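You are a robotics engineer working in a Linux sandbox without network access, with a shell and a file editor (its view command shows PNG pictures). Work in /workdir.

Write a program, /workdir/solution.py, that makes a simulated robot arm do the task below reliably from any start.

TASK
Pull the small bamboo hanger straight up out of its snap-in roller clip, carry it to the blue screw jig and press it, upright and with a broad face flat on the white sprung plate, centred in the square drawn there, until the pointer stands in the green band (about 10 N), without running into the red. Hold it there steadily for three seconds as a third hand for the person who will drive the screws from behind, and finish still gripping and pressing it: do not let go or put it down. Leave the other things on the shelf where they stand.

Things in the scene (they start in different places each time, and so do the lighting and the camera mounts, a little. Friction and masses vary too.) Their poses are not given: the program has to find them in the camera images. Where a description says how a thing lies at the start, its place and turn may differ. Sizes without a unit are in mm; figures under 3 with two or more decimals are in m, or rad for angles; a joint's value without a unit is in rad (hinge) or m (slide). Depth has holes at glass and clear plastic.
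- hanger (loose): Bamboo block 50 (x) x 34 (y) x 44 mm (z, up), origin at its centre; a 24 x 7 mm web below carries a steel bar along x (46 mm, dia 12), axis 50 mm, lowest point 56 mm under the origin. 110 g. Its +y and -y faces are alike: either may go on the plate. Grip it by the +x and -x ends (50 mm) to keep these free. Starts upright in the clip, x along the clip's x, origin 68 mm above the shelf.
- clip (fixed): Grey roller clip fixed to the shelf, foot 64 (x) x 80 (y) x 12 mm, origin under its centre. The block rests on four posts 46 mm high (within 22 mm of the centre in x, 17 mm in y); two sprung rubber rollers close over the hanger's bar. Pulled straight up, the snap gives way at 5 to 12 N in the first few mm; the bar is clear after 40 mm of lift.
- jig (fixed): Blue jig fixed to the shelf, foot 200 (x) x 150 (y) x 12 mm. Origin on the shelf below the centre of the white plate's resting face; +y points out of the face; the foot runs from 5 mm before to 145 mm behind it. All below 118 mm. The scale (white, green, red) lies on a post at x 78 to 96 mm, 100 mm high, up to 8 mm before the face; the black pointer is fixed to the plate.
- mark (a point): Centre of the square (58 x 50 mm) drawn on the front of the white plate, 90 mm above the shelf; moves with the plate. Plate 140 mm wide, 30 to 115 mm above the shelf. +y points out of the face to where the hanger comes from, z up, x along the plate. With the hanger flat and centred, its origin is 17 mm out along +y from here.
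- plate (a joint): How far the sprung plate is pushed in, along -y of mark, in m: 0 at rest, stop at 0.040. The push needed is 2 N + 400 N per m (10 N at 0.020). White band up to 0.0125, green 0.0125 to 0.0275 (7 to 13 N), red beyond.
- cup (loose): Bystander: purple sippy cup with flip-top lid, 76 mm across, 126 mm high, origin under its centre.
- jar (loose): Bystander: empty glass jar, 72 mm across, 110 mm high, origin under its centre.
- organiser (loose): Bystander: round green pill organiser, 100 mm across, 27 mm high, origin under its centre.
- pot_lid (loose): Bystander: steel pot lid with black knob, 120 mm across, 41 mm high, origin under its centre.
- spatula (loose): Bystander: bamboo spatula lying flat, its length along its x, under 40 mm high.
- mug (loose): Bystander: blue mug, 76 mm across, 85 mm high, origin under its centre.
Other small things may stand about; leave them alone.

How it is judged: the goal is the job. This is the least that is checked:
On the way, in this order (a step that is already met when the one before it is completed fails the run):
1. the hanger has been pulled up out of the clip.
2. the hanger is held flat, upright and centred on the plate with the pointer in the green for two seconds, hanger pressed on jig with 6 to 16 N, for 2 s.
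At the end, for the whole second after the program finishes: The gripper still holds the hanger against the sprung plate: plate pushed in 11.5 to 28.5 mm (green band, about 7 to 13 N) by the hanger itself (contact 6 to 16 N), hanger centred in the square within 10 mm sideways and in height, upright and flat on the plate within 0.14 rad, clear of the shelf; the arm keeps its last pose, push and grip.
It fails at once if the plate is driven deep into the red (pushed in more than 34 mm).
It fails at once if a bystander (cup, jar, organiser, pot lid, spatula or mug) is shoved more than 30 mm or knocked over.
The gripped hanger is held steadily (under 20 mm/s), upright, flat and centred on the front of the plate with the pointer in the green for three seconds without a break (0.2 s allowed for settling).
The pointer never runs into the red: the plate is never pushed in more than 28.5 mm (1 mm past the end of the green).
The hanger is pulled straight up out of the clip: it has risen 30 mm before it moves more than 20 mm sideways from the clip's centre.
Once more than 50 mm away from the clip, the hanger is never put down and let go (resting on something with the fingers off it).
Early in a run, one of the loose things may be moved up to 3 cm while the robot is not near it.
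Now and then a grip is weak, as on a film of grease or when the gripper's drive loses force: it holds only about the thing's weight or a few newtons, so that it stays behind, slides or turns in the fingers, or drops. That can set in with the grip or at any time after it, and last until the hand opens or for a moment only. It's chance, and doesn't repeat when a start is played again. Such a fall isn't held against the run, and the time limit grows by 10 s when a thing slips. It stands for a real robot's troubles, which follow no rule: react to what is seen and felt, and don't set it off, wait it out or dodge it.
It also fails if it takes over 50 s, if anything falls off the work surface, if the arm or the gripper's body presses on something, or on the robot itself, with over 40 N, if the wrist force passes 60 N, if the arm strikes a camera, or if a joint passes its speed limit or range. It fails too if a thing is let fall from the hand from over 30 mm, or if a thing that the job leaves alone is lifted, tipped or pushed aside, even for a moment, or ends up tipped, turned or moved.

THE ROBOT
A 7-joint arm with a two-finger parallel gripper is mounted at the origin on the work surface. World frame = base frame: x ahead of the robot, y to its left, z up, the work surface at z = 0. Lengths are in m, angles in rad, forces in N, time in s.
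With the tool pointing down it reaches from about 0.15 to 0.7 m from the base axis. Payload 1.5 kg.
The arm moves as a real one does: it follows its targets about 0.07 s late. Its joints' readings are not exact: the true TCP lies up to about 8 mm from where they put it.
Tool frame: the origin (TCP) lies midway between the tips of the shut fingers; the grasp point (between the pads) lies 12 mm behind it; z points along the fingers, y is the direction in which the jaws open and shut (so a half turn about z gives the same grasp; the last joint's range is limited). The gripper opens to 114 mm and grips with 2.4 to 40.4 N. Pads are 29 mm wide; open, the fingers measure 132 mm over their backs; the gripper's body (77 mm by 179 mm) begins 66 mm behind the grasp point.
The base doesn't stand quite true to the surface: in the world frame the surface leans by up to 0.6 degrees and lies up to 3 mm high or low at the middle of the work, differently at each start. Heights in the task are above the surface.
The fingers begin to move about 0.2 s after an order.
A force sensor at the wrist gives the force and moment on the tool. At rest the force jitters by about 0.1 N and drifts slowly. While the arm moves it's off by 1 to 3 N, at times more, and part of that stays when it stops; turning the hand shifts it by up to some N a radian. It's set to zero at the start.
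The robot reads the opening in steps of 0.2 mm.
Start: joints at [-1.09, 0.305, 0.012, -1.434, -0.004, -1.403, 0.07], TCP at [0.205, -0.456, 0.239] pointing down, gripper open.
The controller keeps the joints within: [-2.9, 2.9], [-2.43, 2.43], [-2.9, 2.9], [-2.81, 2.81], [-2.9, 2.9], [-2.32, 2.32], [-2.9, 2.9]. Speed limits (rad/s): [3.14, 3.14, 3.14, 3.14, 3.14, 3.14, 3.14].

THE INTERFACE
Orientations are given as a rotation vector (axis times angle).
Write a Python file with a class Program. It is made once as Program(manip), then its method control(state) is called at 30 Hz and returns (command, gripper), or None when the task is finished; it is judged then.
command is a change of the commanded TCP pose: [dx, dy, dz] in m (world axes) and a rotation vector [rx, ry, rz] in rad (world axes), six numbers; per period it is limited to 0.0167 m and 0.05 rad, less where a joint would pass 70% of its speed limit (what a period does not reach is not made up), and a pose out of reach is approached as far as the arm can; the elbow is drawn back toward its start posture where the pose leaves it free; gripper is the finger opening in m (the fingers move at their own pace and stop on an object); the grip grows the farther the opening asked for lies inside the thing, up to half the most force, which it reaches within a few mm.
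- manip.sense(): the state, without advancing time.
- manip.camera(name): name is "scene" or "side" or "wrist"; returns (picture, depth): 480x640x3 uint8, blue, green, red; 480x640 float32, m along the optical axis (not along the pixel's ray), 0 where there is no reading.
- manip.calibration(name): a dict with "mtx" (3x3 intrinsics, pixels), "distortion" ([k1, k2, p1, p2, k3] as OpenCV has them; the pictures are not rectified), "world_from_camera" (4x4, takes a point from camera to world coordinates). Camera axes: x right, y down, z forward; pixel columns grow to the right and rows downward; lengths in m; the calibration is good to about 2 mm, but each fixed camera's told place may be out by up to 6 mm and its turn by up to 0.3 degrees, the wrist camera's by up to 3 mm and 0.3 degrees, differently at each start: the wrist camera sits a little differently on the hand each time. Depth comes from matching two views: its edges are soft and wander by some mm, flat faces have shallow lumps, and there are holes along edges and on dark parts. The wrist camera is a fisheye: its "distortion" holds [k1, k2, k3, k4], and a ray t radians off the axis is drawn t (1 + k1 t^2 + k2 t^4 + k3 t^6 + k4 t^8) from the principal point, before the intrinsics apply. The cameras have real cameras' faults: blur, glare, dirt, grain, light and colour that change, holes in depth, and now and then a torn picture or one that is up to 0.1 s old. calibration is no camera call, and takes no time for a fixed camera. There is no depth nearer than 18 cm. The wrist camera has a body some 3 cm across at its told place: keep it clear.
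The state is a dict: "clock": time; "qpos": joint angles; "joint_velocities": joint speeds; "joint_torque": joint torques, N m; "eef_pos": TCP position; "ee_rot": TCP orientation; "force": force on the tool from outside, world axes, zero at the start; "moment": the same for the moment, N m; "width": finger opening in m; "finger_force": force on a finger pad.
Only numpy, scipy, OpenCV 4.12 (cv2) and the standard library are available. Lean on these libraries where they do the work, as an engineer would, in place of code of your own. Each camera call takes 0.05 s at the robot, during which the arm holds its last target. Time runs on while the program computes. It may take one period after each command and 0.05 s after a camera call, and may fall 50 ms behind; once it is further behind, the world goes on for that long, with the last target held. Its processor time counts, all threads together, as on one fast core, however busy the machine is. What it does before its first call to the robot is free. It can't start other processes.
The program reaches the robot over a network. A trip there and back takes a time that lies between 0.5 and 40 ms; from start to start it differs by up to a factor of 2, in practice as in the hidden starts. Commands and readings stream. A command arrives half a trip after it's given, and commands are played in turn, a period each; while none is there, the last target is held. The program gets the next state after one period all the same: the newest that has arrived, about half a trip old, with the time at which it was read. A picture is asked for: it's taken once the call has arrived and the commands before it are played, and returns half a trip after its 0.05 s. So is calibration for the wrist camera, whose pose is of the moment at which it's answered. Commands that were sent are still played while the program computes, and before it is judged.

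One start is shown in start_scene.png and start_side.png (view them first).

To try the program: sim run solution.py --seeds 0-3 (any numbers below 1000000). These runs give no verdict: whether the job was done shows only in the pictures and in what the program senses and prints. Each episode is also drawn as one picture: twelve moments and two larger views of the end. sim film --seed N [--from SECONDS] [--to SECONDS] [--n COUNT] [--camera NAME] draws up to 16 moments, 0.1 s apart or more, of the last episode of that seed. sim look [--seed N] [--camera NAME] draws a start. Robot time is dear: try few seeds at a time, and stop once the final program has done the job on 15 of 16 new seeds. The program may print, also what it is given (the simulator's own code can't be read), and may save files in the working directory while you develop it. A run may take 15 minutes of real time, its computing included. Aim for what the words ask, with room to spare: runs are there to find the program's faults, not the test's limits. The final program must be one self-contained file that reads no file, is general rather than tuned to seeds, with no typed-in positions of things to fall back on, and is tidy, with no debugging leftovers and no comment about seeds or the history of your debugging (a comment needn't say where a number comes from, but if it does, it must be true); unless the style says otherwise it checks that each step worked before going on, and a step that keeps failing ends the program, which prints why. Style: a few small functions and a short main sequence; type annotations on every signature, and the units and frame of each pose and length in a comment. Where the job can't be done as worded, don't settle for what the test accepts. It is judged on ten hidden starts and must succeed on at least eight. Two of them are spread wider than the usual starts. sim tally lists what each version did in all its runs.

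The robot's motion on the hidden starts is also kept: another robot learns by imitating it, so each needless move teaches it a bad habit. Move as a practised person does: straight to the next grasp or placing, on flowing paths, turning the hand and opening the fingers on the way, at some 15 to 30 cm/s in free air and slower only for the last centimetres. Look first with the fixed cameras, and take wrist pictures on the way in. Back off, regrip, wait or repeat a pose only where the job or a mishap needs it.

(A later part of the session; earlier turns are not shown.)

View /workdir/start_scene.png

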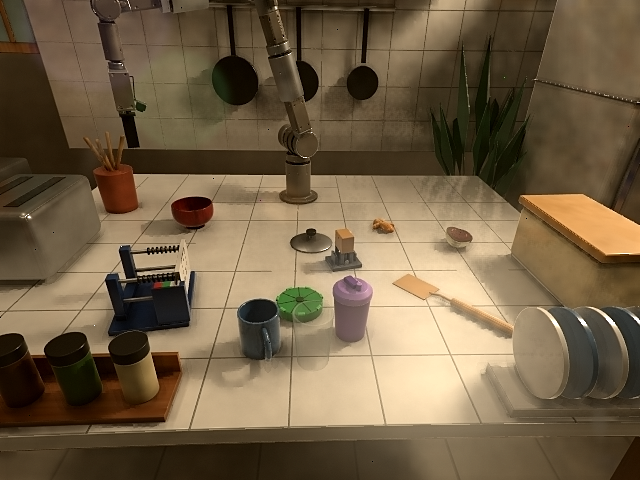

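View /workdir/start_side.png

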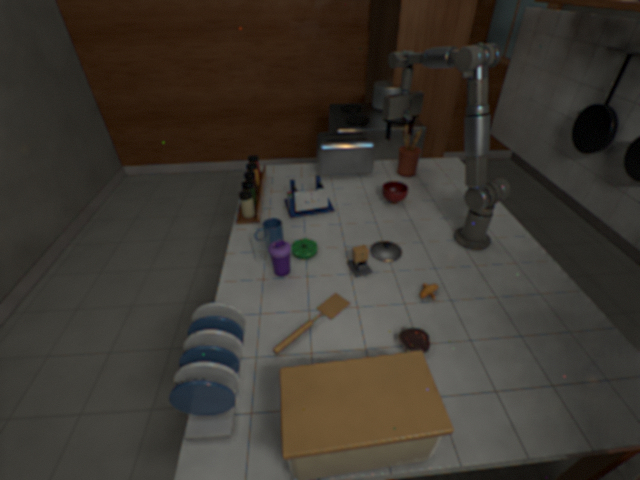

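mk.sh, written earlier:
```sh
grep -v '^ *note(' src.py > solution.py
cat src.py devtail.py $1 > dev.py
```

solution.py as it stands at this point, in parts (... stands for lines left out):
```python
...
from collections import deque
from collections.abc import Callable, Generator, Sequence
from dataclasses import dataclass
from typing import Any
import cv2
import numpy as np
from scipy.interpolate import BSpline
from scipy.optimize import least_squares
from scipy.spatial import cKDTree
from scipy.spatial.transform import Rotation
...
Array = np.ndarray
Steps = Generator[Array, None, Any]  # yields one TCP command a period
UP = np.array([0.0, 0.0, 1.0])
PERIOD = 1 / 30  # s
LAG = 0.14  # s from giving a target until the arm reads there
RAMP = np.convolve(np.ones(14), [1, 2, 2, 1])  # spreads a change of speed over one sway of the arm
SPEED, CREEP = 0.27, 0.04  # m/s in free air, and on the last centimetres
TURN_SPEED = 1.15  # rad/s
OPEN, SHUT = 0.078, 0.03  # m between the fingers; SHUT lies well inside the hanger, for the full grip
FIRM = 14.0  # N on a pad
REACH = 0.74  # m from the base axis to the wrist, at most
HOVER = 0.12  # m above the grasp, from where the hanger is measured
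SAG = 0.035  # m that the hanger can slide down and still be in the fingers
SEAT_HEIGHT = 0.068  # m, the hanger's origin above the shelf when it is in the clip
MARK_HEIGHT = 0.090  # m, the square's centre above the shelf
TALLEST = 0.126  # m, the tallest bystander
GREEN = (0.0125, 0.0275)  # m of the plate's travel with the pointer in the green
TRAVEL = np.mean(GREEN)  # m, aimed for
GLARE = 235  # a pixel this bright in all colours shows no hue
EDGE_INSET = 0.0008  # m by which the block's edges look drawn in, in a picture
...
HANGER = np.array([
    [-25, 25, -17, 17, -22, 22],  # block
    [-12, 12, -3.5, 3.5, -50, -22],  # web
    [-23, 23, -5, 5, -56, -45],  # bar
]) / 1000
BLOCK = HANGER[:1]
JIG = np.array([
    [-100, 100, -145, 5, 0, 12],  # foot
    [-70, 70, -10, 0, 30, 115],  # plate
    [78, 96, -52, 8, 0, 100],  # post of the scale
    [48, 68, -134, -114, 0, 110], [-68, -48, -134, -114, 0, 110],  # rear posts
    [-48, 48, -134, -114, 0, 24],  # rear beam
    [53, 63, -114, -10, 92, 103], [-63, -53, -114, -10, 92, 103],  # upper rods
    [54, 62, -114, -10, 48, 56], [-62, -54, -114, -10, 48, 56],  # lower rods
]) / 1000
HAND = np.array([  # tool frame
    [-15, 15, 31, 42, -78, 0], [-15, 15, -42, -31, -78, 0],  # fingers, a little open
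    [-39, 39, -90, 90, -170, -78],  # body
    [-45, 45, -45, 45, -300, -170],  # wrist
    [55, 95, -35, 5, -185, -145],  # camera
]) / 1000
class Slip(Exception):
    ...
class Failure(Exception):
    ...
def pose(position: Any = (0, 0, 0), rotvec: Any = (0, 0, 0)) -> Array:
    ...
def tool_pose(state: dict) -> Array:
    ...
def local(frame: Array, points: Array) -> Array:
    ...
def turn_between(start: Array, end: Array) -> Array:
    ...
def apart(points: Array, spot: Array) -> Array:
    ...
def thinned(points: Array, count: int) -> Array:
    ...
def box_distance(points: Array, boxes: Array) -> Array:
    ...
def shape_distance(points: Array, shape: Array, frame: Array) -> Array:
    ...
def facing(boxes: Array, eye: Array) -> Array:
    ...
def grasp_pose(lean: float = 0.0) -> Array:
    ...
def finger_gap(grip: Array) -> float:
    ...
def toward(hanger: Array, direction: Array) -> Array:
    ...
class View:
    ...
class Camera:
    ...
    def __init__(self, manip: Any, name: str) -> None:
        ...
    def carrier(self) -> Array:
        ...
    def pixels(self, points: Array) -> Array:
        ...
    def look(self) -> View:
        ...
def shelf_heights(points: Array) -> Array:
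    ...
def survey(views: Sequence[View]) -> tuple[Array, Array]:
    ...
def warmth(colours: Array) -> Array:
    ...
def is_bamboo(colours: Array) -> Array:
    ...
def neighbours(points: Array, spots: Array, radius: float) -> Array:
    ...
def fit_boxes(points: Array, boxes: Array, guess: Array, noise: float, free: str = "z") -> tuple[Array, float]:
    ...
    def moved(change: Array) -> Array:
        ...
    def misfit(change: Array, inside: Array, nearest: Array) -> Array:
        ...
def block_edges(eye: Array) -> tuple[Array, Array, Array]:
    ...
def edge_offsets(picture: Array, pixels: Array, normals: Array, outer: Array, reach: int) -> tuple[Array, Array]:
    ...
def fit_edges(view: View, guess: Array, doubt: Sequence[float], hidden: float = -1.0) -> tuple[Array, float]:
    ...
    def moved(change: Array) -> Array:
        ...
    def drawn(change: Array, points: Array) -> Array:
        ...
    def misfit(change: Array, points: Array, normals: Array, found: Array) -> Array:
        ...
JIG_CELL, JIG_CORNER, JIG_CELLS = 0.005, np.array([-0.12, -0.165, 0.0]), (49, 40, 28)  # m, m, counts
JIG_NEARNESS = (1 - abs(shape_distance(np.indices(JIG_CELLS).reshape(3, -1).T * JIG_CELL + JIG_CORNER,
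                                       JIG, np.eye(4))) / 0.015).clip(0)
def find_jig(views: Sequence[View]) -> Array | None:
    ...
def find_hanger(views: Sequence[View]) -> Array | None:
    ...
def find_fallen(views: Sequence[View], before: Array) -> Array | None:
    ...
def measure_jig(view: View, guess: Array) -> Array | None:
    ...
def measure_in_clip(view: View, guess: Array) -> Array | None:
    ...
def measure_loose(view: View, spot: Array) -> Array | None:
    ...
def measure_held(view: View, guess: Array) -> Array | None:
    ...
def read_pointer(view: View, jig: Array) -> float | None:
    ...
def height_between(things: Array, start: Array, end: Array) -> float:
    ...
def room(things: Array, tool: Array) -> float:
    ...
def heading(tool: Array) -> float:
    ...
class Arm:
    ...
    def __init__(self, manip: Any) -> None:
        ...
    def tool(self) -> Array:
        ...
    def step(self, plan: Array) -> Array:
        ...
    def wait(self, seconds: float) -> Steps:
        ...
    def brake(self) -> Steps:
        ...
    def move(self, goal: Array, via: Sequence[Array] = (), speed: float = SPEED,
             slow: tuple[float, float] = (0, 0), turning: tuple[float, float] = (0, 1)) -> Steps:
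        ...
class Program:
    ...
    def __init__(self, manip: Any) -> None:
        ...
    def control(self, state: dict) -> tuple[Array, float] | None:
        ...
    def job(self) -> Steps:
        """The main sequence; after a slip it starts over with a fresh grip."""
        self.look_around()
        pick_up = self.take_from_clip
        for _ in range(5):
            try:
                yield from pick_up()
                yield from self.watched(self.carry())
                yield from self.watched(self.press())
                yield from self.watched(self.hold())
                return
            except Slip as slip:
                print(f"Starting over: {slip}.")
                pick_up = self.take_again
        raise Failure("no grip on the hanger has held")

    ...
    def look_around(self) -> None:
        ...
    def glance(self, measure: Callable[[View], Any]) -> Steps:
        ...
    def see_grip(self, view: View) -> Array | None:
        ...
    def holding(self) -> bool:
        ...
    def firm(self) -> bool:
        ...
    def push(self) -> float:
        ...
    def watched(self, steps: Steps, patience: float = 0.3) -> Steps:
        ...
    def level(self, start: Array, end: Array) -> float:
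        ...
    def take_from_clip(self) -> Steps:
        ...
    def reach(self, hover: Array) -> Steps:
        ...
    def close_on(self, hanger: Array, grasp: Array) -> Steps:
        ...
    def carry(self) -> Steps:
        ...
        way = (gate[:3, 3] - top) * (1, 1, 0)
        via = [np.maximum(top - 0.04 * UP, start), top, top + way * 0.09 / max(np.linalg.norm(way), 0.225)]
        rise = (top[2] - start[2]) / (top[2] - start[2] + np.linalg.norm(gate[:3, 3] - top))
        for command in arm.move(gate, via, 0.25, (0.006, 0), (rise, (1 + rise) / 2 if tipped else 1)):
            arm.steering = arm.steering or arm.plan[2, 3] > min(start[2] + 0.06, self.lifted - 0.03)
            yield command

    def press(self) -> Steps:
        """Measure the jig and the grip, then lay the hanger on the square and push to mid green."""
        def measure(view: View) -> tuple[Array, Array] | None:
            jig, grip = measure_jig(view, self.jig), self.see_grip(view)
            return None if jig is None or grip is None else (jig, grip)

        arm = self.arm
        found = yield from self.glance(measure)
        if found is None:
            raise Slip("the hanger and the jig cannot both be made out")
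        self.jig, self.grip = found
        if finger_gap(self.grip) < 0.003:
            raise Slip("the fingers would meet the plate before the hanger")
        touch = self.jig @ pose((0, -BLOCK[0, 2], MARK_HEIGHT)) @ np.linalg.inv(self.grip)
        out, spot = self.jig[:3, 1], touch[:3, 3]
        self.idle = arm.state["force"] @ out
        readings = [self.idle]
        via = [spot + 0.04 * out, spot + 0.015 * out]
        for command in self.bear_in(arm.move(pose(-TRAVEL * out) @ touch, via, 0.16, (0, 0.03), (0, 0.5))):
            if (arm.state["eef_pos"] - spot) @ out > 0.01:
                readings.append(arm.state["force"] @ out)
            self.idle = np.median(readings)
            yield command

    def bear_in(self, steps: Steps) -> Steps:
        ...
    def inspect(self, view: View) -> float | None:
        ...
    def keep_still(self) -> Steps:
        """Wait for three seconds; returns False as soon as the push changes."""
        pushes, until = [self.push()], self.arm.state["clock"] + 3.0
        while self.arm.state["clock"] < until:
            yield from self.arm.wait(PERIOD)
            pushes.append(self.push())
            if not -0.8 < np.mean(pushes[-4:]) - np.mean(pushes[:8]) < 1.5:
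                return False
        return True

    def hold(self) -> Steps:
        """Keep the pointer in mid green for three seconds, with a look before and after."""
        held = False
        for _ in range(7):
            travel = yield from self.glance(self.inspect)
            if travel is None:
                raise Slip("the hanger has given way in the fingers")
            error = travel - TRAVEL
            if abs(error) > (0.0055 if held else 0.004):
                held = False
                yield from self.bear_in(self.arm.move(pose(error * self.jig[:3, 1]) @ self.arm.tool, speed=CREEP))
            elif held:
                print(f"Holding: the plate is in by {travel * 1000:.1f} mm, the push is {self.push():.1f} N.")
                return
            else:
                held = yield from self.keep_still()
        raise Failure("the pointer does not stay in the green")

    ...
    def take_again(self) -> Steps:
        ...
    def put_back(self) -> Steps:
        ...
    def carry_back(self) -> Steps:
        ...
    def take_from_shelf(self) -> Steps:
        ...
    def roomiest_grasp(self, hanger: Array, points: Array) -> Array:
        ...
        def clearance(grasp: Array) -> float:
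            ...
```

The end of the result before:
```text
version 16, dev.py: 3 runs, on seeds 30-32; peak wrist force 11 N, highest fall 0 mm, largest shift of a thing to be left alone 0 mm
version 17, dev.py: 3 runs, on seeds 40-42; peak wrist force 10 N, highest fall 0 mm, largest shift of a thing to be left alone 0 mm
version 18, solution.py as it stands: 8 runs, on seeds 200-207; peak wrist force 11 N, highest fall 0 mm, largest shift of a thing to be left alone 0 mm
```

```bash
cd /workdir && sim film --seed 200 --from 12.2 --to 15.2 --n 6 --camera wrist; sim film --seed 200 --from 12.2 --to 18.5 --n 6 --camera side
```

```text
picture: /workdir/pics/part_3_200.png
picture: /workdir/pics/part_4_200.png
```

View /workdir/pics/part_3_200.png

View /workdir/pics/part_4_200.png

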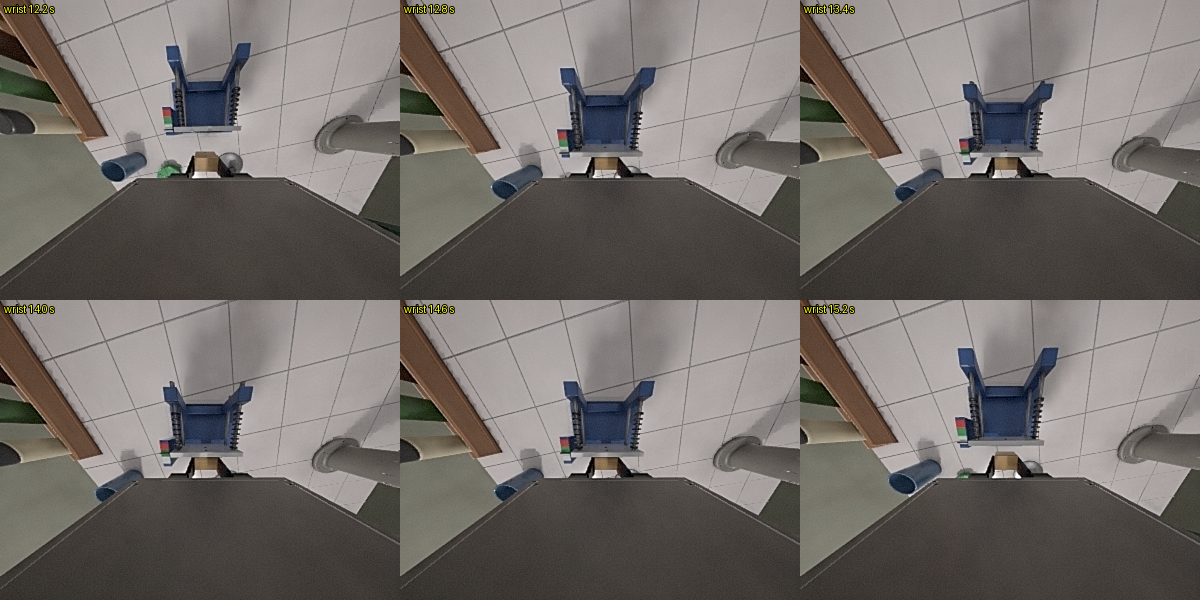

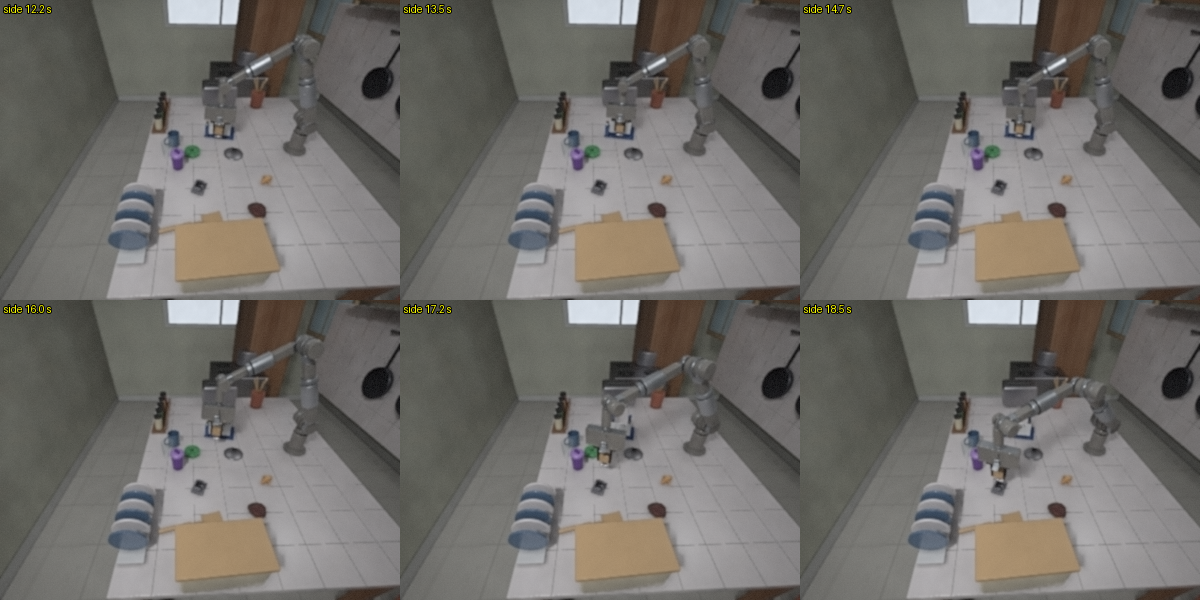

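```bash
cd /workdir && python3 -c "
import cv2,numpy as np
a=cv2.imread('pics/part_3_200.png')
t=[cv2.resize(a[r*300+120:r*300+190,c*400+155:c*400+255],None,fx=5,fy=5,interpolation=cv2.INTER_CUBIC) for r in (0,1) for c in range(3)]
cv2.imwrite('pics/t.png',np.vstack([np.hstack(t[:3]),np.hstack(t[3:])]))"
sh mk.sh; sim run dev.py --seeds 200 | grep -v drawn | cut -c1-220
```

View /workdir/pics/t.png

```text
seed 200: ran (15.12 s, 0.13 s of it while the program computed)
  peaks (forces smoothed over 0.04 s; joint_speed as a share of its limit): {'wrist_N': 10.87, 'joint_speed': 0.29}
  printed:
    0.02 find_jig share=0.86
    0.02 find_hanger score=176
    0.02 coarse jig=[ 4.716e+02 -1.253e+02 -1.000e-01] r[  0.    0.  -11.9] hanger=[623.8 303.9  67.5] r[  0.    0.  -20.4]
    4.17 seated share=0.961 edge=0.8431 height=0.0907 rough=[616.7 303.6  65.8] r[  0.    0.  158.9] d=[-2.1 -0.1  0. ] r[ 0.  -0.   0.9]
    4.17 hanger hanger=[618.7 302.9  65.8] r[ -0.    0.  -20.2]
    5.79 gripped grip=[  7.1   0.  -16.7] r[-1.80e+02 -1.00e-01 -9.01e+01] w=0.0501
    5.79 carry top=[0.6213 0.3099 0.1388] gate=[488.5 -45.  105. ] r[-179.9   -0.  -102. ]
    8.36 measure_jig share=0.9822 n=450
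    8.36 held? share=0.902 d=[ 1.4  1.2 -0.4] r[-1.2 -0.   0.2]
    8.36 gate jig=[ 471.6 -121.5   -2.7] r[  0.    0.  -10.7] seen=[  5.8  -1.4 -16.4] r[178.8  -0.  -90.3] gap=0.0079
    10.57 pressed push=9.7317 zero=0.1363 err=[ 0.018  -0.0005 -0.0002]
    10.64 inhold share=1.0 d=[-0.2  0.4  0. ] r[-0.  0. -0.] geo=0.0186
    10.64 pointer match=0.1342 dip=0.3002 at=0.017
    10.64 travel travel=0.0206 push=9.6736
    13.72 inhold share=0.9412 d=[-0.2  0.3  0. ] r[-0.   0.  -0.1] geo=0.0197
    13.72 pointer match=0.1333 dip=0.281 at=0.0165
    13.72 travel travel=0.0216 push=10.2938
    Holding: the plate is in by 21.6 mm, the push is 10.3 N.
    data/run_17992197362071.pkl
1 run
```

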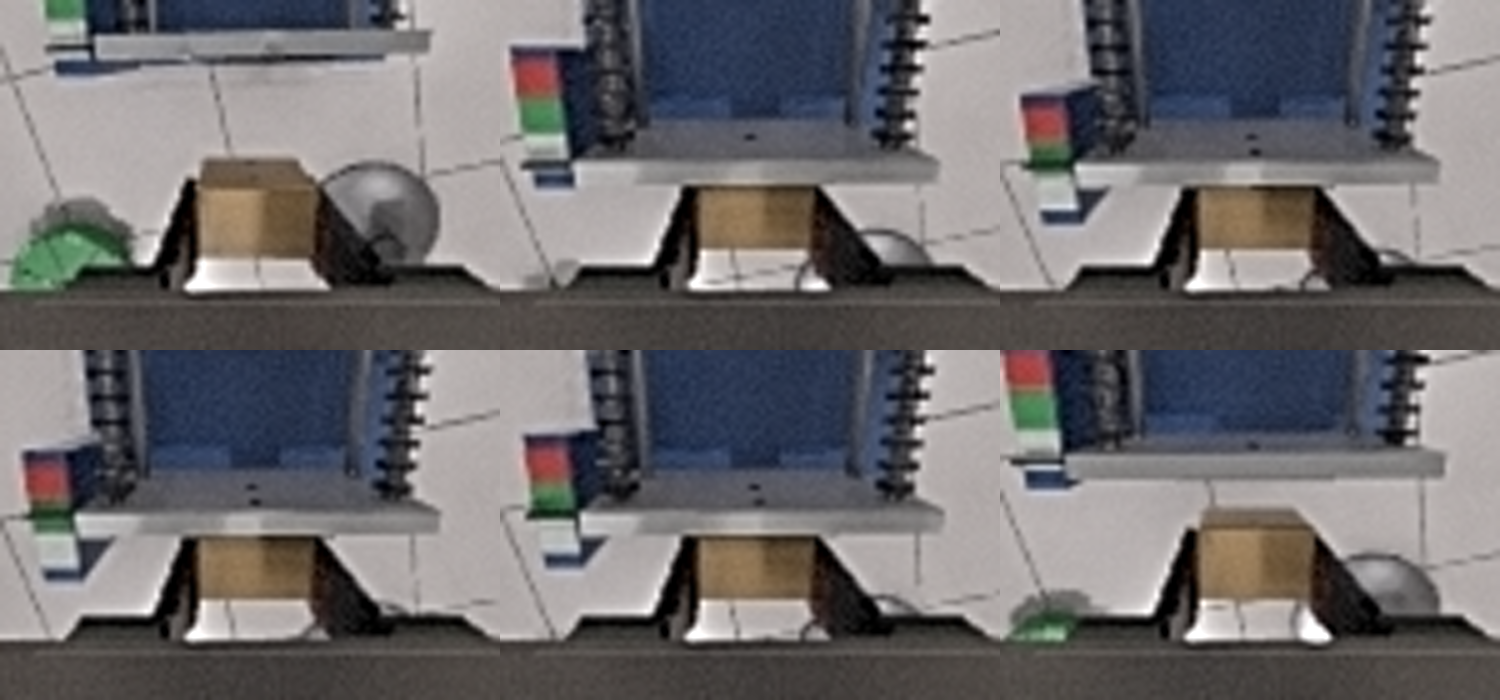

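```bash
cd /workdir && cp pics/t.png pics/t200.png && python3 -c "
import cv2,numpy as np,pickle
L=pickle.load(open('data/run_17992197362071.pkl','rb'))
print(L['cal']['wrist'][0]['mtx'])
w=[p[1][0] for p in L['pics'] if p[0]=='wrist']
print(len(w))
t=[cv2.resize(cv2.resize(x,(400,300),interpolation=cv2.INTER_AREA)[120:190,155:255],None,fx=5,fy=5,interpolation=cv2.INTER_CUBIC) for x in w[1:4]]
a=cv2.imread('pics/t200.png')
cv2.imwrite('pics/t.png',np.vstack([np.hstack(t),a]))"
```

View /workdir/pics/t.png

```text
[[152.5    0.   320.5 ]
 [  0.   152.2  237.15]
 [  0.     0.     1.  ]]
4
```

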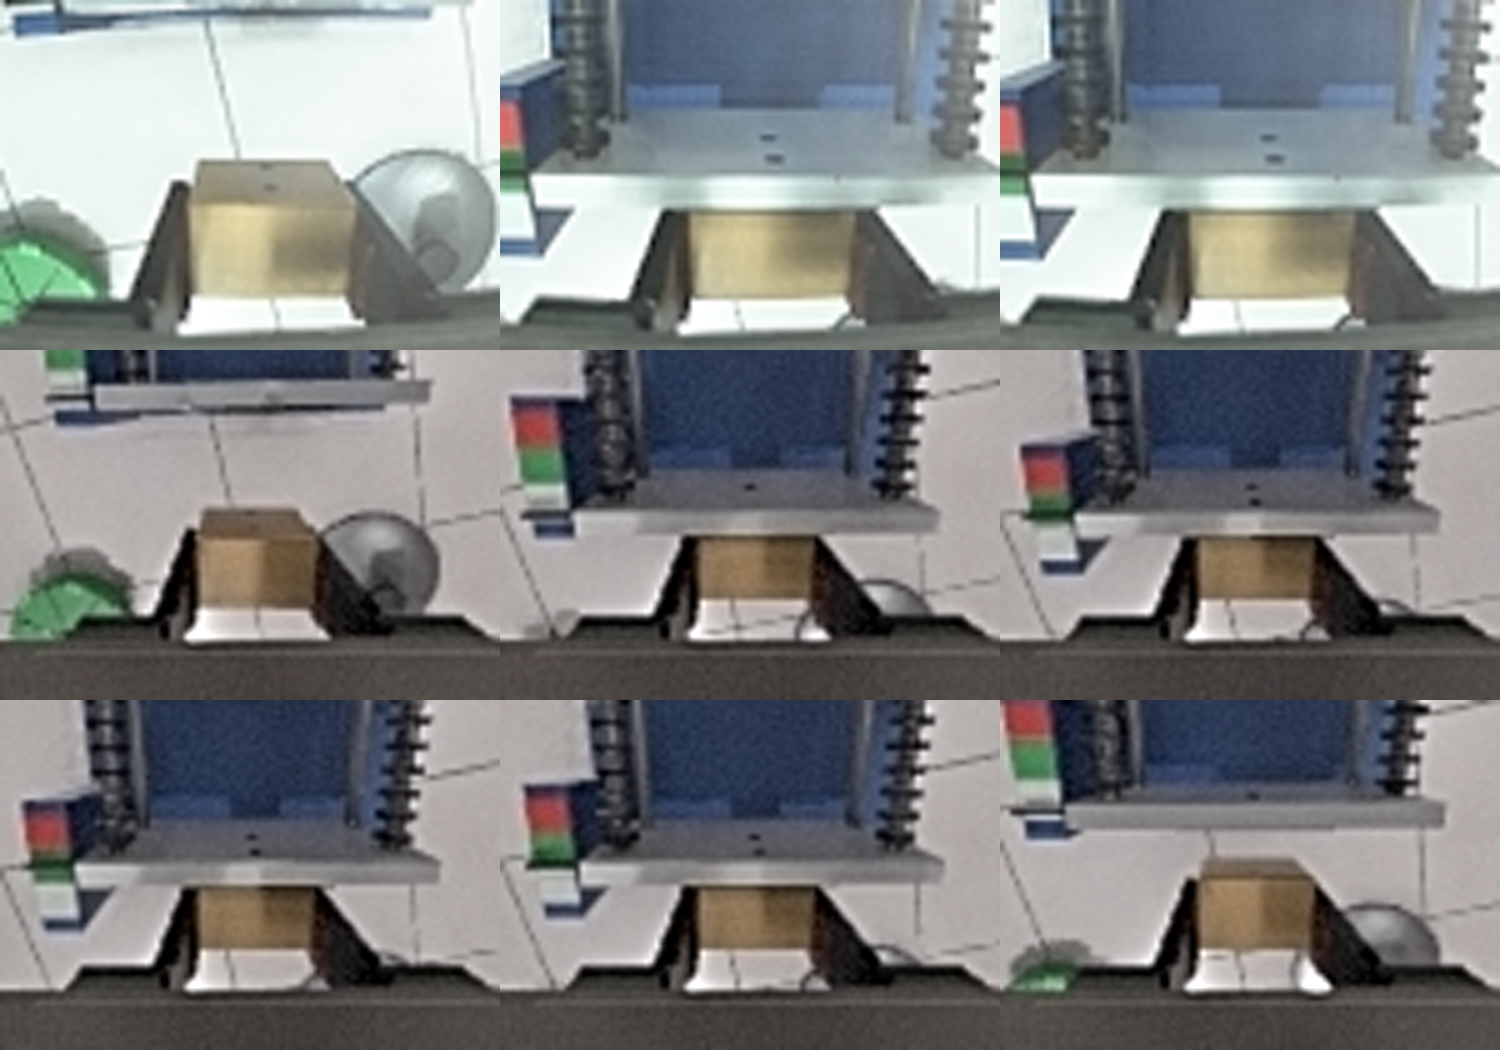

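```bash
cd /workdir && cp src.py src_v18.py && python3 - <<'E'
s=open('src.py').read()
def rep(a,b):
    global s
    assert s.count(a)==1,(s.count(a),a)
    s=s.replace(a,b)
rep('''                yield from self.watched(self.press())
                yield from self.watched(self.hold())
''','''                yield from self.watched(self.press_and_hold())
''')
rep('''    def press(self) -> Steps:''','''    def press_and_hold(self) -> Steps:
        """Do the work at the plate; a hanger that shifts in the fingers is drawn back and laid on once more."""
        arm, gate, out = self.arm, self.arm.plan, self.jig[:3, 1]
        yield from self.press()
        if (yield from self.hold()):
            return
        print("The hanger has shifted in the fingers; laying it on afresh.")
        arm.steering, spot = True, arm.plan[:3, 3]
        yield from arm.move(gate, [spot + 0.035 * out, spot + 0.06 * out], 0.12, turning=(0.5, 1))
        yield from self.press()
        if not (yield from self.hold()):
            raise Slip("the hanger keeps giving way in the fingers")

    def press(self) -> Steps:''')
rep('''        """Keep the pointer in mid green for three seconds, with a look before and after."""''',
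'''        """Keep the pointer in mid green for three seconds, looking before and after; False if the hanger shifts."""''')
rep('''                raise Slip("the hanger has given way in the fingers")
''','''                return False
''')
rep('''the push is {self.push():.1f} N.")
                return
''','''the push is {self.push():.1f} N.")
                return True
''')
open('src.py','w').write(s)
E
cat > e5.py <<'E'

_press=_P.press
def _p(s):
    first=not hasattr(s,'once'); s.once=1
    for c in _press(s):
        if first and s.push()>1 and not hasattr(s,'k0'): s.k0=1
        yield c
    if first:
        s.grip=s.grip@pose((0,0,-.017))@pose(rotvec=(-.2,0,0))@pose((0,0,.017))   # belief off as after a turn
_P.press=_p
E
sh mk.sh e5.py; awk 'length>118' solution.py; sim run dev.py --seeds 43 | grep -v drawn | cut -c1-200
cp e1.py e6.py; echo '_WHEN=(2.6,2.7);_F=2.5;_START=0.00003' >> e6.py; sh mk.sh e6.py;  sim run dev.py --seeds 44-45 | grep -v drawn | cut -c1-200
```

```text
seed 43: ran (17.09 s, 0.12 s of it while the program computed)
  peaks (forces smoothed over 0.04 s; joint_speed as a share of its limit): {'wrist_N': 10.18, 'joint_speed': 0.22}
  printed:
    0.02 find_jig share=0.8367
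    0.02 find_hanger score=147
    0.02 coarse jig=[ 409.2 -174.3    1.1] r[ 0.   0.  17.7] hanger=[527.9  35.6  67.3] r[ 0.   0.  21.9]
    3.13 seated share=0.9562 edge=0.7451 height=0.0901 rough=[528.2  36.8  70.2] r[   0.     0.  -156.8] d=[-0.5 -0.   0. ] r[0.  0.  1.4]
    3.13 hanger hanger=[528.7  37.1  70.2] r[-0.  -0.  24.5]
    4.72 gripped grip=[  6.7   0.  -17. ] r[-179.9    0.   -90.1] w=0.0499
    4.72 carry top=[0.5256 0.0439 0.1432] gate=[384.4 -96.4 106.2] r[ 1.80e+02 -1.00e-01 -7.24e+01]
    6.58 measure_jig share=0.9556 n=450
    6.58 held? share=0.8627 d=[ 1.2  0.7 -0.3] r[-1.2  0.1 -0.7]
    6.58 gate jig=[ 411.6 -171.9    3.3] r[ 0.   0.  18.7] seen=[  6.1  -1.2 -16.7] r[ 1.788e+02 -1.000e-01 -8.930e+01] gap=0.0081
    8.67 pressed push=9.6778 zero=0.3192 err=[ 0.0181 -0.0006  0.    ]
    8.73 inhold share=0.8824 d=[ 0.1 -6.   0. ] r[0.  0.  0.3] geo=0.0151
    8.88 inhold share=0.8824 d=[ 0.1 -6.   0. ] r[0.  0.  0.2] geo=0.0151
    9.03 inhold share=0.9412 d=[ 0.1 -6.1  0. ] r[0.  0.  0.2] geo=0.0151
    The hanger has shifted in the fingers; laying it on afresh.
    10.47 measure_jig share=0.9689 n=450
    10.47 held? share=0.8824 d=[-0.  -3.4 -0.4] r[11.6  0.1  0.1]
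    10.47 gate jig=[ 410.9 -172.5    3.2] r[ 0.   0.  18.5] seen=[  6.1  -1.1 -16.7] r[178.9  -0.2 -89.4] gap=0.0081
    12.55 pressed push=9.9299 zero=0.0638 err=[0.0181 0.0001 0.0002]
    12.62 inhold share=0.9412 d=[-0.  -0.6 -0. ] r[-0.  -0.  -0.1] geo=0.0185
    12.62 pointer match=0.1284 dip=0.4862 at=0.017
    12.62 travel travel=0.0211 push=9.9159
    15.69 inhold share=1.0 d=[ 0.  -0.5  0. ] r[0.  0.  0.1] geo=0.0193
    15.69 pointer match=0.1283 dip=0.4698 at=0.017
    15.69 travel travel=0.0216 push=10.2526
    Holding: the plate is in by 21.6 mm, the push is 10.3 N.
    data/run_17992198221881.pkl
1 run
seed 44: ran (13.77 s, 0.46 s of it while the program computed)
  peaks (forces smoothed over 0.04 s; joint_speed as a share of its limit): {'wrist_N': 7.13, 'joint_speed': 0.25}
  printed:
    0.02 find_jig share=0.7367
    0.02 find_hanger score=152
    0.02 coarse jig=[ 560.6 -117.1    1. ] r[ 0.   0.  -3.4] hanger=[375.4 277.   68.6] r[ 0.   0.  37.2]
    3.71 seated share=0.9664 edge=0.902 height=0.0907 rough=[369.9 285.1  64.4] r[   0.     0.  -145.3] d=[-1.2 -0.5  0. ] r[ 0.  -0.  -1.4]
    3.71 hanger hanger=[370.6 286.2  64.4] r[-0.   0.  33.3]
    5.32 gripped grip=[  7.1   0.  -17.5] r[-180.     0.3  -89.9] w=0.0499
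    5.32 carry top=[0.3665 0.2925 0.1374] gate=[565.4 -35.1 100. ] r[179.7  -0.  -93.3]
    7.92 measure_jig share=0.9822 n=450
    7.92 held? share=0.9412 d=[ 2.6 -0.6 -0.9] r[-2.1  0.  -1. ]
    7.92 gate jig=[ 5.588e+02 -1.078e+02 -1.000e-01] r[ 0.   0.  -3.2] seen=[  7.8  -2.6 -16.6] r[178.    0.2 -88.9] gap=0.0094
    8.03 EMU start
    8.36 EMU f=20.17
    8.69 EMU f=0.0
    9.03 EMU f=0.0336
    9.16 EMU end z=7
    Starting over: the hanger has left the fingers.
    10.86 fallen spot=[ 0.5739 -0.083   0.0346]
    12.04 loose edge=0.6275 share=0.24 all=[[0.6  0.68 0.62 0.63 0.56 0.56 0.6  0.6  0.33 0.37 0.35 0.49]
     [0.22 0.16 0.23 0.24 0.11 0.11 0.13 0.13 0.2  0.19 0.17 0.21]] hanger=[558.6 -93.2  25.4] r[44.2  3.5 -3.2]
    12.04 lean tipped=0.7708 grasp=[  0.    4.8 -13.9] r[180.  -35.3 -90. ] room=-0.0231
    Stopped: the hand cannot get at the hanger where it lies.
    data/run_17992198517472.pkl
seed 45: ran (28.98 s, 0.53 s of it while the program computed)
  peaks (forces smoothed over 0.04 s; joint_speed as a share of its limit): {'wrist_N': 10.3, 'joint_speed': 0.63}
  printed:
    0.02 find_jig share=0.59
    0.02 find_hanger score=159
    0.02 coarse jig=[556.9 -83.4   0. ] r[ 0.   0.  16.2] hanger=[462.2 250.6  68.1] r[ 0.   0.  16.7]
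    3.75 seated share=0.962 edge=0.7647 height=0.0909 rough=[460.2 254.8  67. ] r[   0.     0.  -158.2] d=[-0.5 -0.5  0. ] r[ 0.  -0.  -0.8]
    3.75 hanger hanger=[460.5 255.4  67. ] r[-0.  0. 21.]
    5.36 gripped grip=[  6.6   0.  -17.2] r[-1.80e+02  1.00e-01 -8.99e+01] w=0.0501
    5.36 carry top=[0.4578 0.2624 0.14  ] gate=[534.   -5.  102.8] r[179.9  -0.  -73.7]
    7.53 measure_jig share=0.9822 n=450
    7.53 held? share=0.8431 d=[1.1 0.1 0.7] r[-2.   0.1  0.1]
    7.53 gate jig=[557.7 -79.   -2.3] r[ 0.   0.  16.4] seen=[  6.6  -1.1 -17.9] r[178.1   0.  -90. ] gap=0.0082
    7.97 EMU start
    8.31 EMU f=20.1298
    8.64 EMU f=0.0001
    9.34 pressed push=5.0713 zero=0.2117 err=[ 0.0182 -0.0009 -0.0007]
    9.41 inhold share=0.4444 d=[-4.6 -0.9  0. ] r[  0.    0.  -14.7] geo=0.0187
    9.55 inhold share=0.3704 d=[-1.3 -1.8 -0. ] r[  0.    0.  -15.9] geo=0.0187
    9.70 inhold share=0.4444 d=[-3.6 -0.9  0. ] r[ -0.    0.  -15.9] geo=0.0187
    The hanger has shifted in the fingers; laying it on afresh.
    10.21 EMU f=0.9605
    10.54 EMU f=0.0
    10.68 EMU end z=7
    Starting over: the hanger has left the fingers.
    11.41 fallen spot=[0.5298 0.0231 0.0315]
    12.62 loose edge=0.746 share=0.9346 all=[[0.75 0.73 0.73 0.68 0.45 0.45 0.71 0.69 0.52 0.68 0.56 0.65]
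     [0.93 0.93 0.93 0.89 0.57 0.57 0.53 0.53 0.63 0.61 0.64 0.61]] hanger=[516.   28.2  12.2] r[  93.9    2.5 -167.1]
    12.62 lean tipped=1.639 grasp=[  0.    2.9 -11.6] r[180. -47. -90.] room=0.015
    17.74 gripped grip=[ 9.6  0.  -4.9] r[-133.3   -0.2  -89.9] w=0.0508
    17.74 carry top=[0.5184 0.0171 0.1759] gate=[535.7  -4.1 109.7] r[-179.9  -46.7  -73.5]
    22.21 measure_jig share=0.9089 n=450
    22.21 held? share=0.7255 d=[ 1.5  6.4 -3.3] r[-2.   0.1  2.9]
    22.21 gate jig=[556.5 -83.5  -4.2] r[ 0.   0.  15.8] seen=[ 2.8 -1.5 -7.3] r[-135.3    1.8  -92. ] gap=0.0036
    24.38 pressed push=10.0283 zero=0.0573 err=[ 0.0127 -0.0041  0.0125]
    24.45 inhold share=0.8684 d=[-0.1  0.9 -0. ] r[ 0.   0.  -0.6] geo=0.0183
    24.45 pointer match=0.101 dip=0.3286 at=0.0155
    24.45 travel travel=0.0209 push=10.0441
    27.53 inhold share=0.9211 d=[-0.1  0.9 -0. ] r[ 0.  -0.  -0.6] geo=0.0183
    27.53 pointer match=0.1011 dip=0.3192 at=0.0155
    27.53 travel travel=0.0209 push=10.057
    Holding: the plate is in by 20.9 mm, the push is 10.1 N.
    data/run_17992198792764.pkl
2 run
```

```bash
cd /workdir && sh mk.sh && grep -n -i -e 'note' -e seed -e debug solution.py; awk 'length>118' solution.py; md5sum solution.py; sim run solution.py --seeds 300-307 | tee final2.txt
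```

```text
43033f55f31e2000f492c1e902cf885f  solution.py
seed 300: ran (14.48 s, 0.11 s of it while the program computed)
  peaks (forces smoothed over 0.04 s; joint_speed as a share of its limit): {'wrist_N': 9.95, 'joint_speed': 0.34}
  printed:
    Holding: the plate is in by 21.2 mm, the push is 9.6 N.
seed 301: ran (13.82 s, 0.21 s of it while the program computed)
  peaks (forces smoothed over 0.04 s; joint_speed as a share of its limit): {'wrist_N': 10.39, 'joint_speed': 0.24}
  printed:
    Holding: the plate is in by 22.1 mm, the push is 10.1 N.
seed 302: ran (14.57 s, 0.19 s of it while the program computed)
  peaks (forces smoothed over 0.04 s; joint_speed as a share of its limit): {'wrist_N': 10.21, 'joint_speed': 0.22}
  printed:
    Holding: the plate is in by 21.2 mm, the push is 9.8 N.
seed 303: ran (14.52 s, 0.14 s of it while the program computed)
  peaks (forces smoothed over 0.04 s; joint_speed as a share of its limit): {'wrist_N': 9.64, 'joint_speed': 0.3}
  printed:
    Holding: the plate is in by 20.1 mm, the push is 9.7 N.
seed 304: ran (14.75 s, 0.1 s of it while the program computed)
  peaks (forces smoothed over 0.04 s; joint_speed as a share of its limit): {'wrist_N': 9.9, 'joint_speed': 0.27}
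  printed:
    Holding: the plate is in by 19.7 mm, the push is 9.4 N.
seed 305: ran (15.58 s, 0.17 s of it while the program computed)
  peaks (forces smoothed over 0.04 s; joint_speed as a share of its limit): {'wrist_N': 9.84, 'joint_speed': 0.27}
  printed:
    The pointer cannot be read; going by the force and the hand's place.
    The pointer cannot be read; going by the force and the hand's place.
    Holding: the plate is in by 18.9 mm, the push is 9.3 N.
seed 306: ran (13.86 s, 0.17 s of it while the program computed)
  peaks (forces smoothed over 0.04 s; joint_speed as a share of its limit): {'wrist_N': 9.41, 'joint_speed': 0.26}
  printed:
    Holding: the plate is in by 18.6 mm, the push is 9.0 N.
seed 307: ran (15.57 s, 0.18 s of it while the program computed)
  peaks (forces smoothed over 0.04 s; joint_speed as a share of its limit): {'wrist_N': 9.97, 'joint_speed': 0.24}
  printed:
    Holding: the plate is in by 19.6 mm, the push is 9.9 N.
seed 300 drawn, picture: /workdir/pics/film_83_300.png
seed 301 drawn, picture: /workdir/pics/film_83_301.png
seed 302 drawn, picture: /workdir/pics/film_83_302.png
seed 303 drawn, picture: /workdir/pics/film_83_303.png
seed 304 drawn, picture: /workdir/pics/film_83_304.png
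seed 305 drawn, picture: /workdir/pics/film_83_305.png
seed 306 drawn, picture: /workdir/pics/film_83_306.png
seed 307 drawn, picture: /workdir/pics/film_83_307.png
8 run
```

```bash
cd /workdir && sim run solution.py --seeds 308-315 | tee final3.txt; sim tally | tail -4
```

View /workdir/pics/film_83_305.png

```text
seed 308: ran (15.51 s, 0.33 s of it while the program computed)
  peaks (forces smoothed over 0.04 s; joint_speed as a share of its limit): {'wrist_N': 10.37, 'joint_speed': 0.26}
  printed:
    Holding: the plate is in by 21.7 mm, the push is 9.9 N.
seed 309: ran (15.23 s, 0.36 s of it while the program computed)
  peaks (forces smoothed over 0.04 s; joint_speed as a share of its limit): {'wrist_N': 9.52, 'joint_speed': 0.27}
  printed:
    Holding: the plate is in by 18.9 mm, the push is 8.8 N.
seed 310: ran (14.96 s, 0.28 s of it while the program computed)
  peaks (forces smoothed over 0.04 s; joint_speed as a share of its limit): {'wrist_N': 10.17, 'joint_speed': 0.3}
  printed:
    Holding: the plate is in by 21.6 mm, the push is 10.0 N.
seed 311: ran (15.07 s, 0.23 s of it while the program computed)
  peaks (forces smoothed over 0.04 s; joint_speed as a share of its limit): {'wrist_N': 10.3, 'joint_speed': 0.26}
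  printed:
    Holding: the plate is in by 21.7 mm, the push is 9.8 N.
seed 312: ran (14.19 s, 0.16 s of it while the program computed)
  peaks (forces smoothed over 0.04 s; joint_speed as a share of its limit): {'wrist_N': 10.5, 'joint_speed': 0.33}
  printed:
    The pointer cannot be read; going by the force and the hand's place.
    Holding: the plate is in by 20.7 mm, the push is 10.6 N.
seed 313: ran (14.44 s, 0.28 s of it while the program computed)
  peaks (forces smoothed over 0.04 s; joint_speed as a share of its limit): {'wrist_N': 10.61, 'joint_speed': 0.28}
  printed:
    Holding: the plate is in by 22.8 mm, the push is 10.5 N.
seed 314: ran (14.57 s, 0.26 s of it while the program computed)
  peaks (forces smoothed over 0.04 s; joint_speed as a share of its limit): {'wrist_N': 10.35, 'joint_speed': 0.28}
  printed:
    Holding: the plate is in by 20.6 mm, the push is 9.9 N.
seed 315: ran (15.21 s, 0.13 s of it while the program computed)
  peaks (forces smoothed over 0.04 s; joint_speed as a share of its limit): {'wrist_N': 9.7, 'joint_speed': 0.26}
  printed:
    Holding: the plate is in by 20.1 mm, the push is 9.7 N.
seed 308 drawn, picture: /workdir/pics/film_91_308.png
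seed 309 drawn, picture: /workdir/pics/film_91_309.png
seed 310 drawn, picture: /workdir/pics/film_91_310.png
seed 311 drawn, picture: /workdir/pics/film_91_311.png
seed 312 drawn, picture: /workdir/pics/film_91_312.png
seed 313 drawn, picture: /workdir/pics/film_91_313.png
seed 314 drawn, picture: /workdir/pics/film_91_314.png
seed 315 drawn, picture: /workdir/pics/film_91_315.png
8 run
version 19, dev.py: 1 runs, on seeds 200; peak wrist force 11 N, highest fall 0 mm, largest shift of a thing to be left alone 0 mm
version 20, dev.py: 1 runs, on seeds 43; peak wrist force 10 N, highest fall 0 mm, largest shift of a thing to be left alone 0 mm
version 21, dev.py: 2 runs, on seeds 44-45; peak wrist force 10 N, highest fall 15 mm, largest shift of a thing to be left alone 0 mm
version 22, solution.py as it stands: 16 runs, on seeds 300-315; peak wrist force 11 N, highest fall 0 mm, largest shift of a thing to be left alone 0 mm
```

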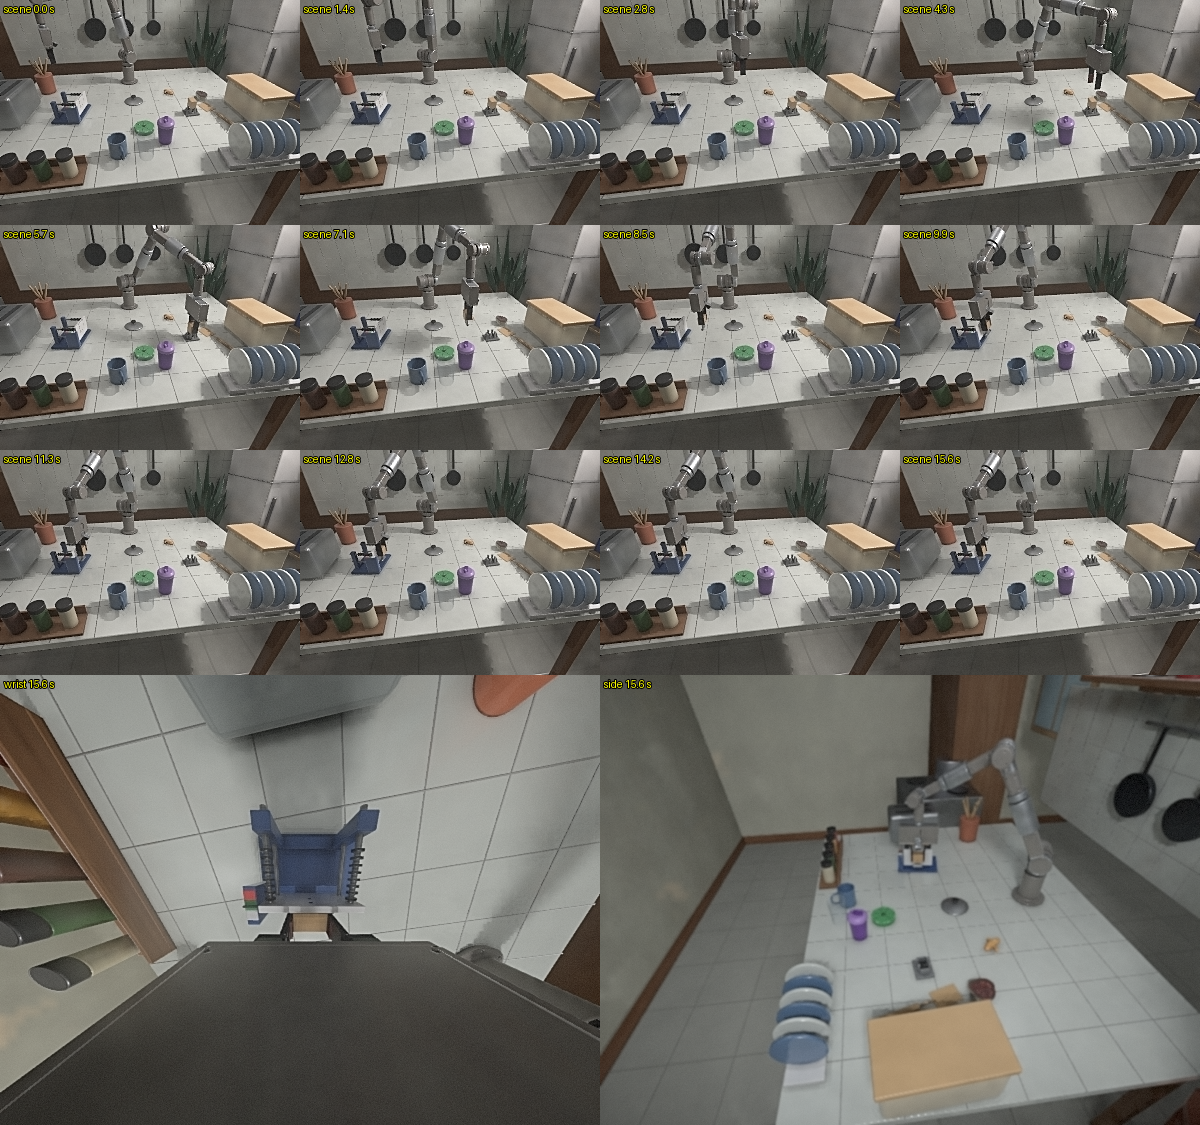

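```bash
cd /workdir && python3 -c "
import cv2,numpy as np,glob
t=[]
for s in range(300,316):
    a=cv2.imread(glob.glob('pics/film_*_%d.png'%s)[0])
    c=cv2.resize(a[865:955,230:380],None,fx=2.6,fy=2.6,interpolation=cv2.INTER_CUBIC)
    cv2.putText(c,str(s),(320,20),0,.7,(0,255,255),2);t.append(c)
cv2.imwrite('pics/t.png',np.vstack([np.hstack(t[i:i+4]) for i in range(0,16,4)]))"; md5sum solution.py; wc -l solution.py
```

View /workdir/pics/t.png

```text
43033f55f31e2000f492c1e902cf885f  solution.py
935 solution.py
```

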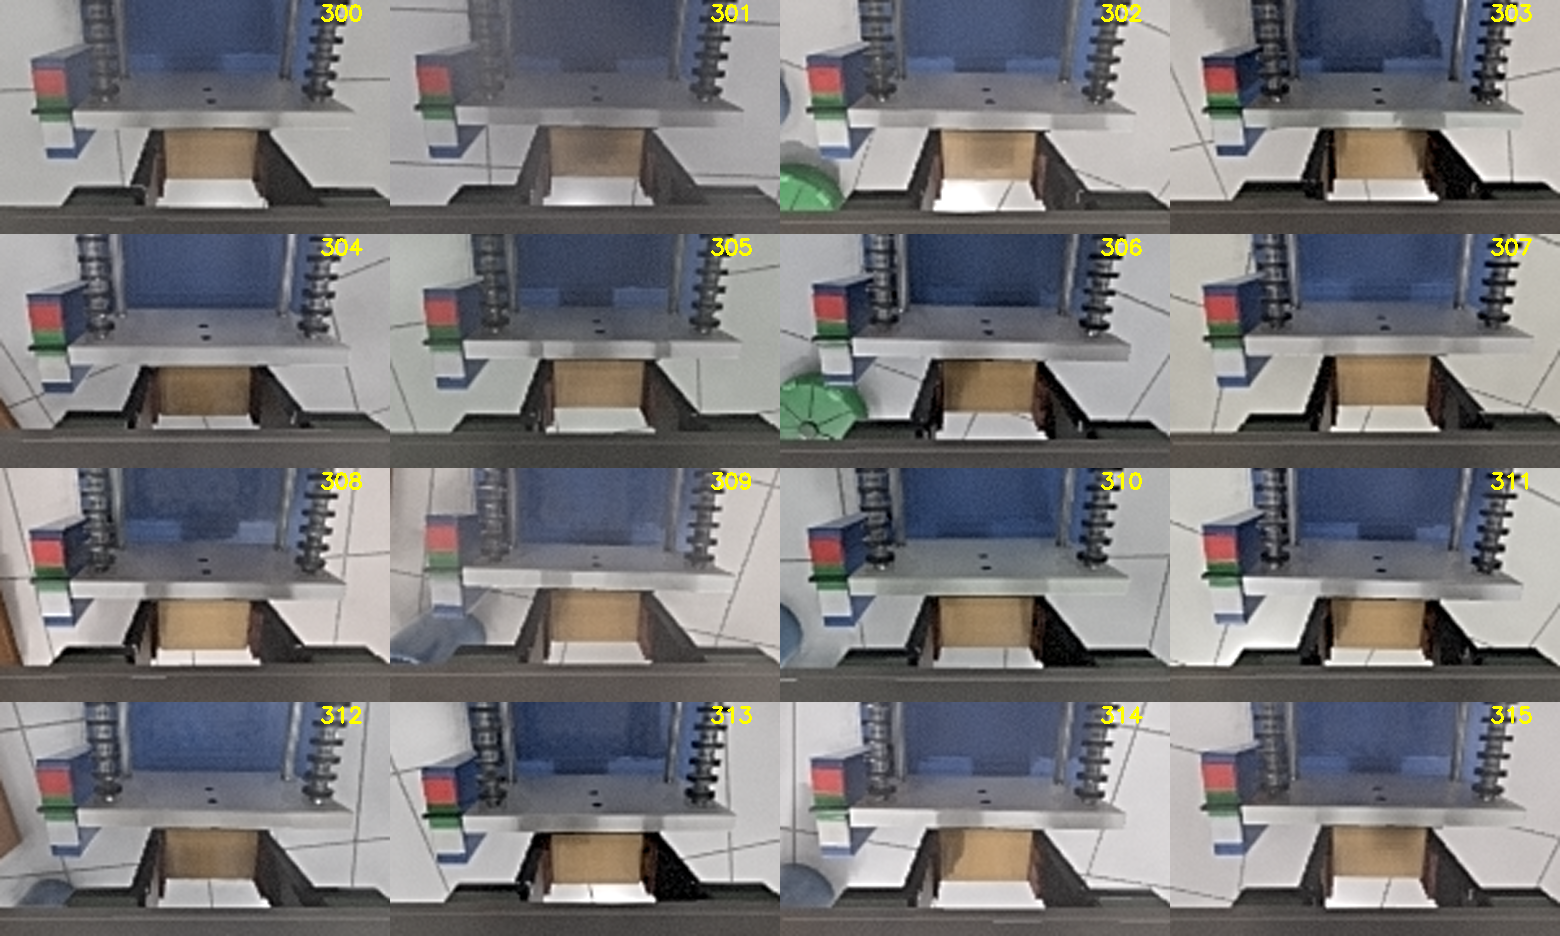

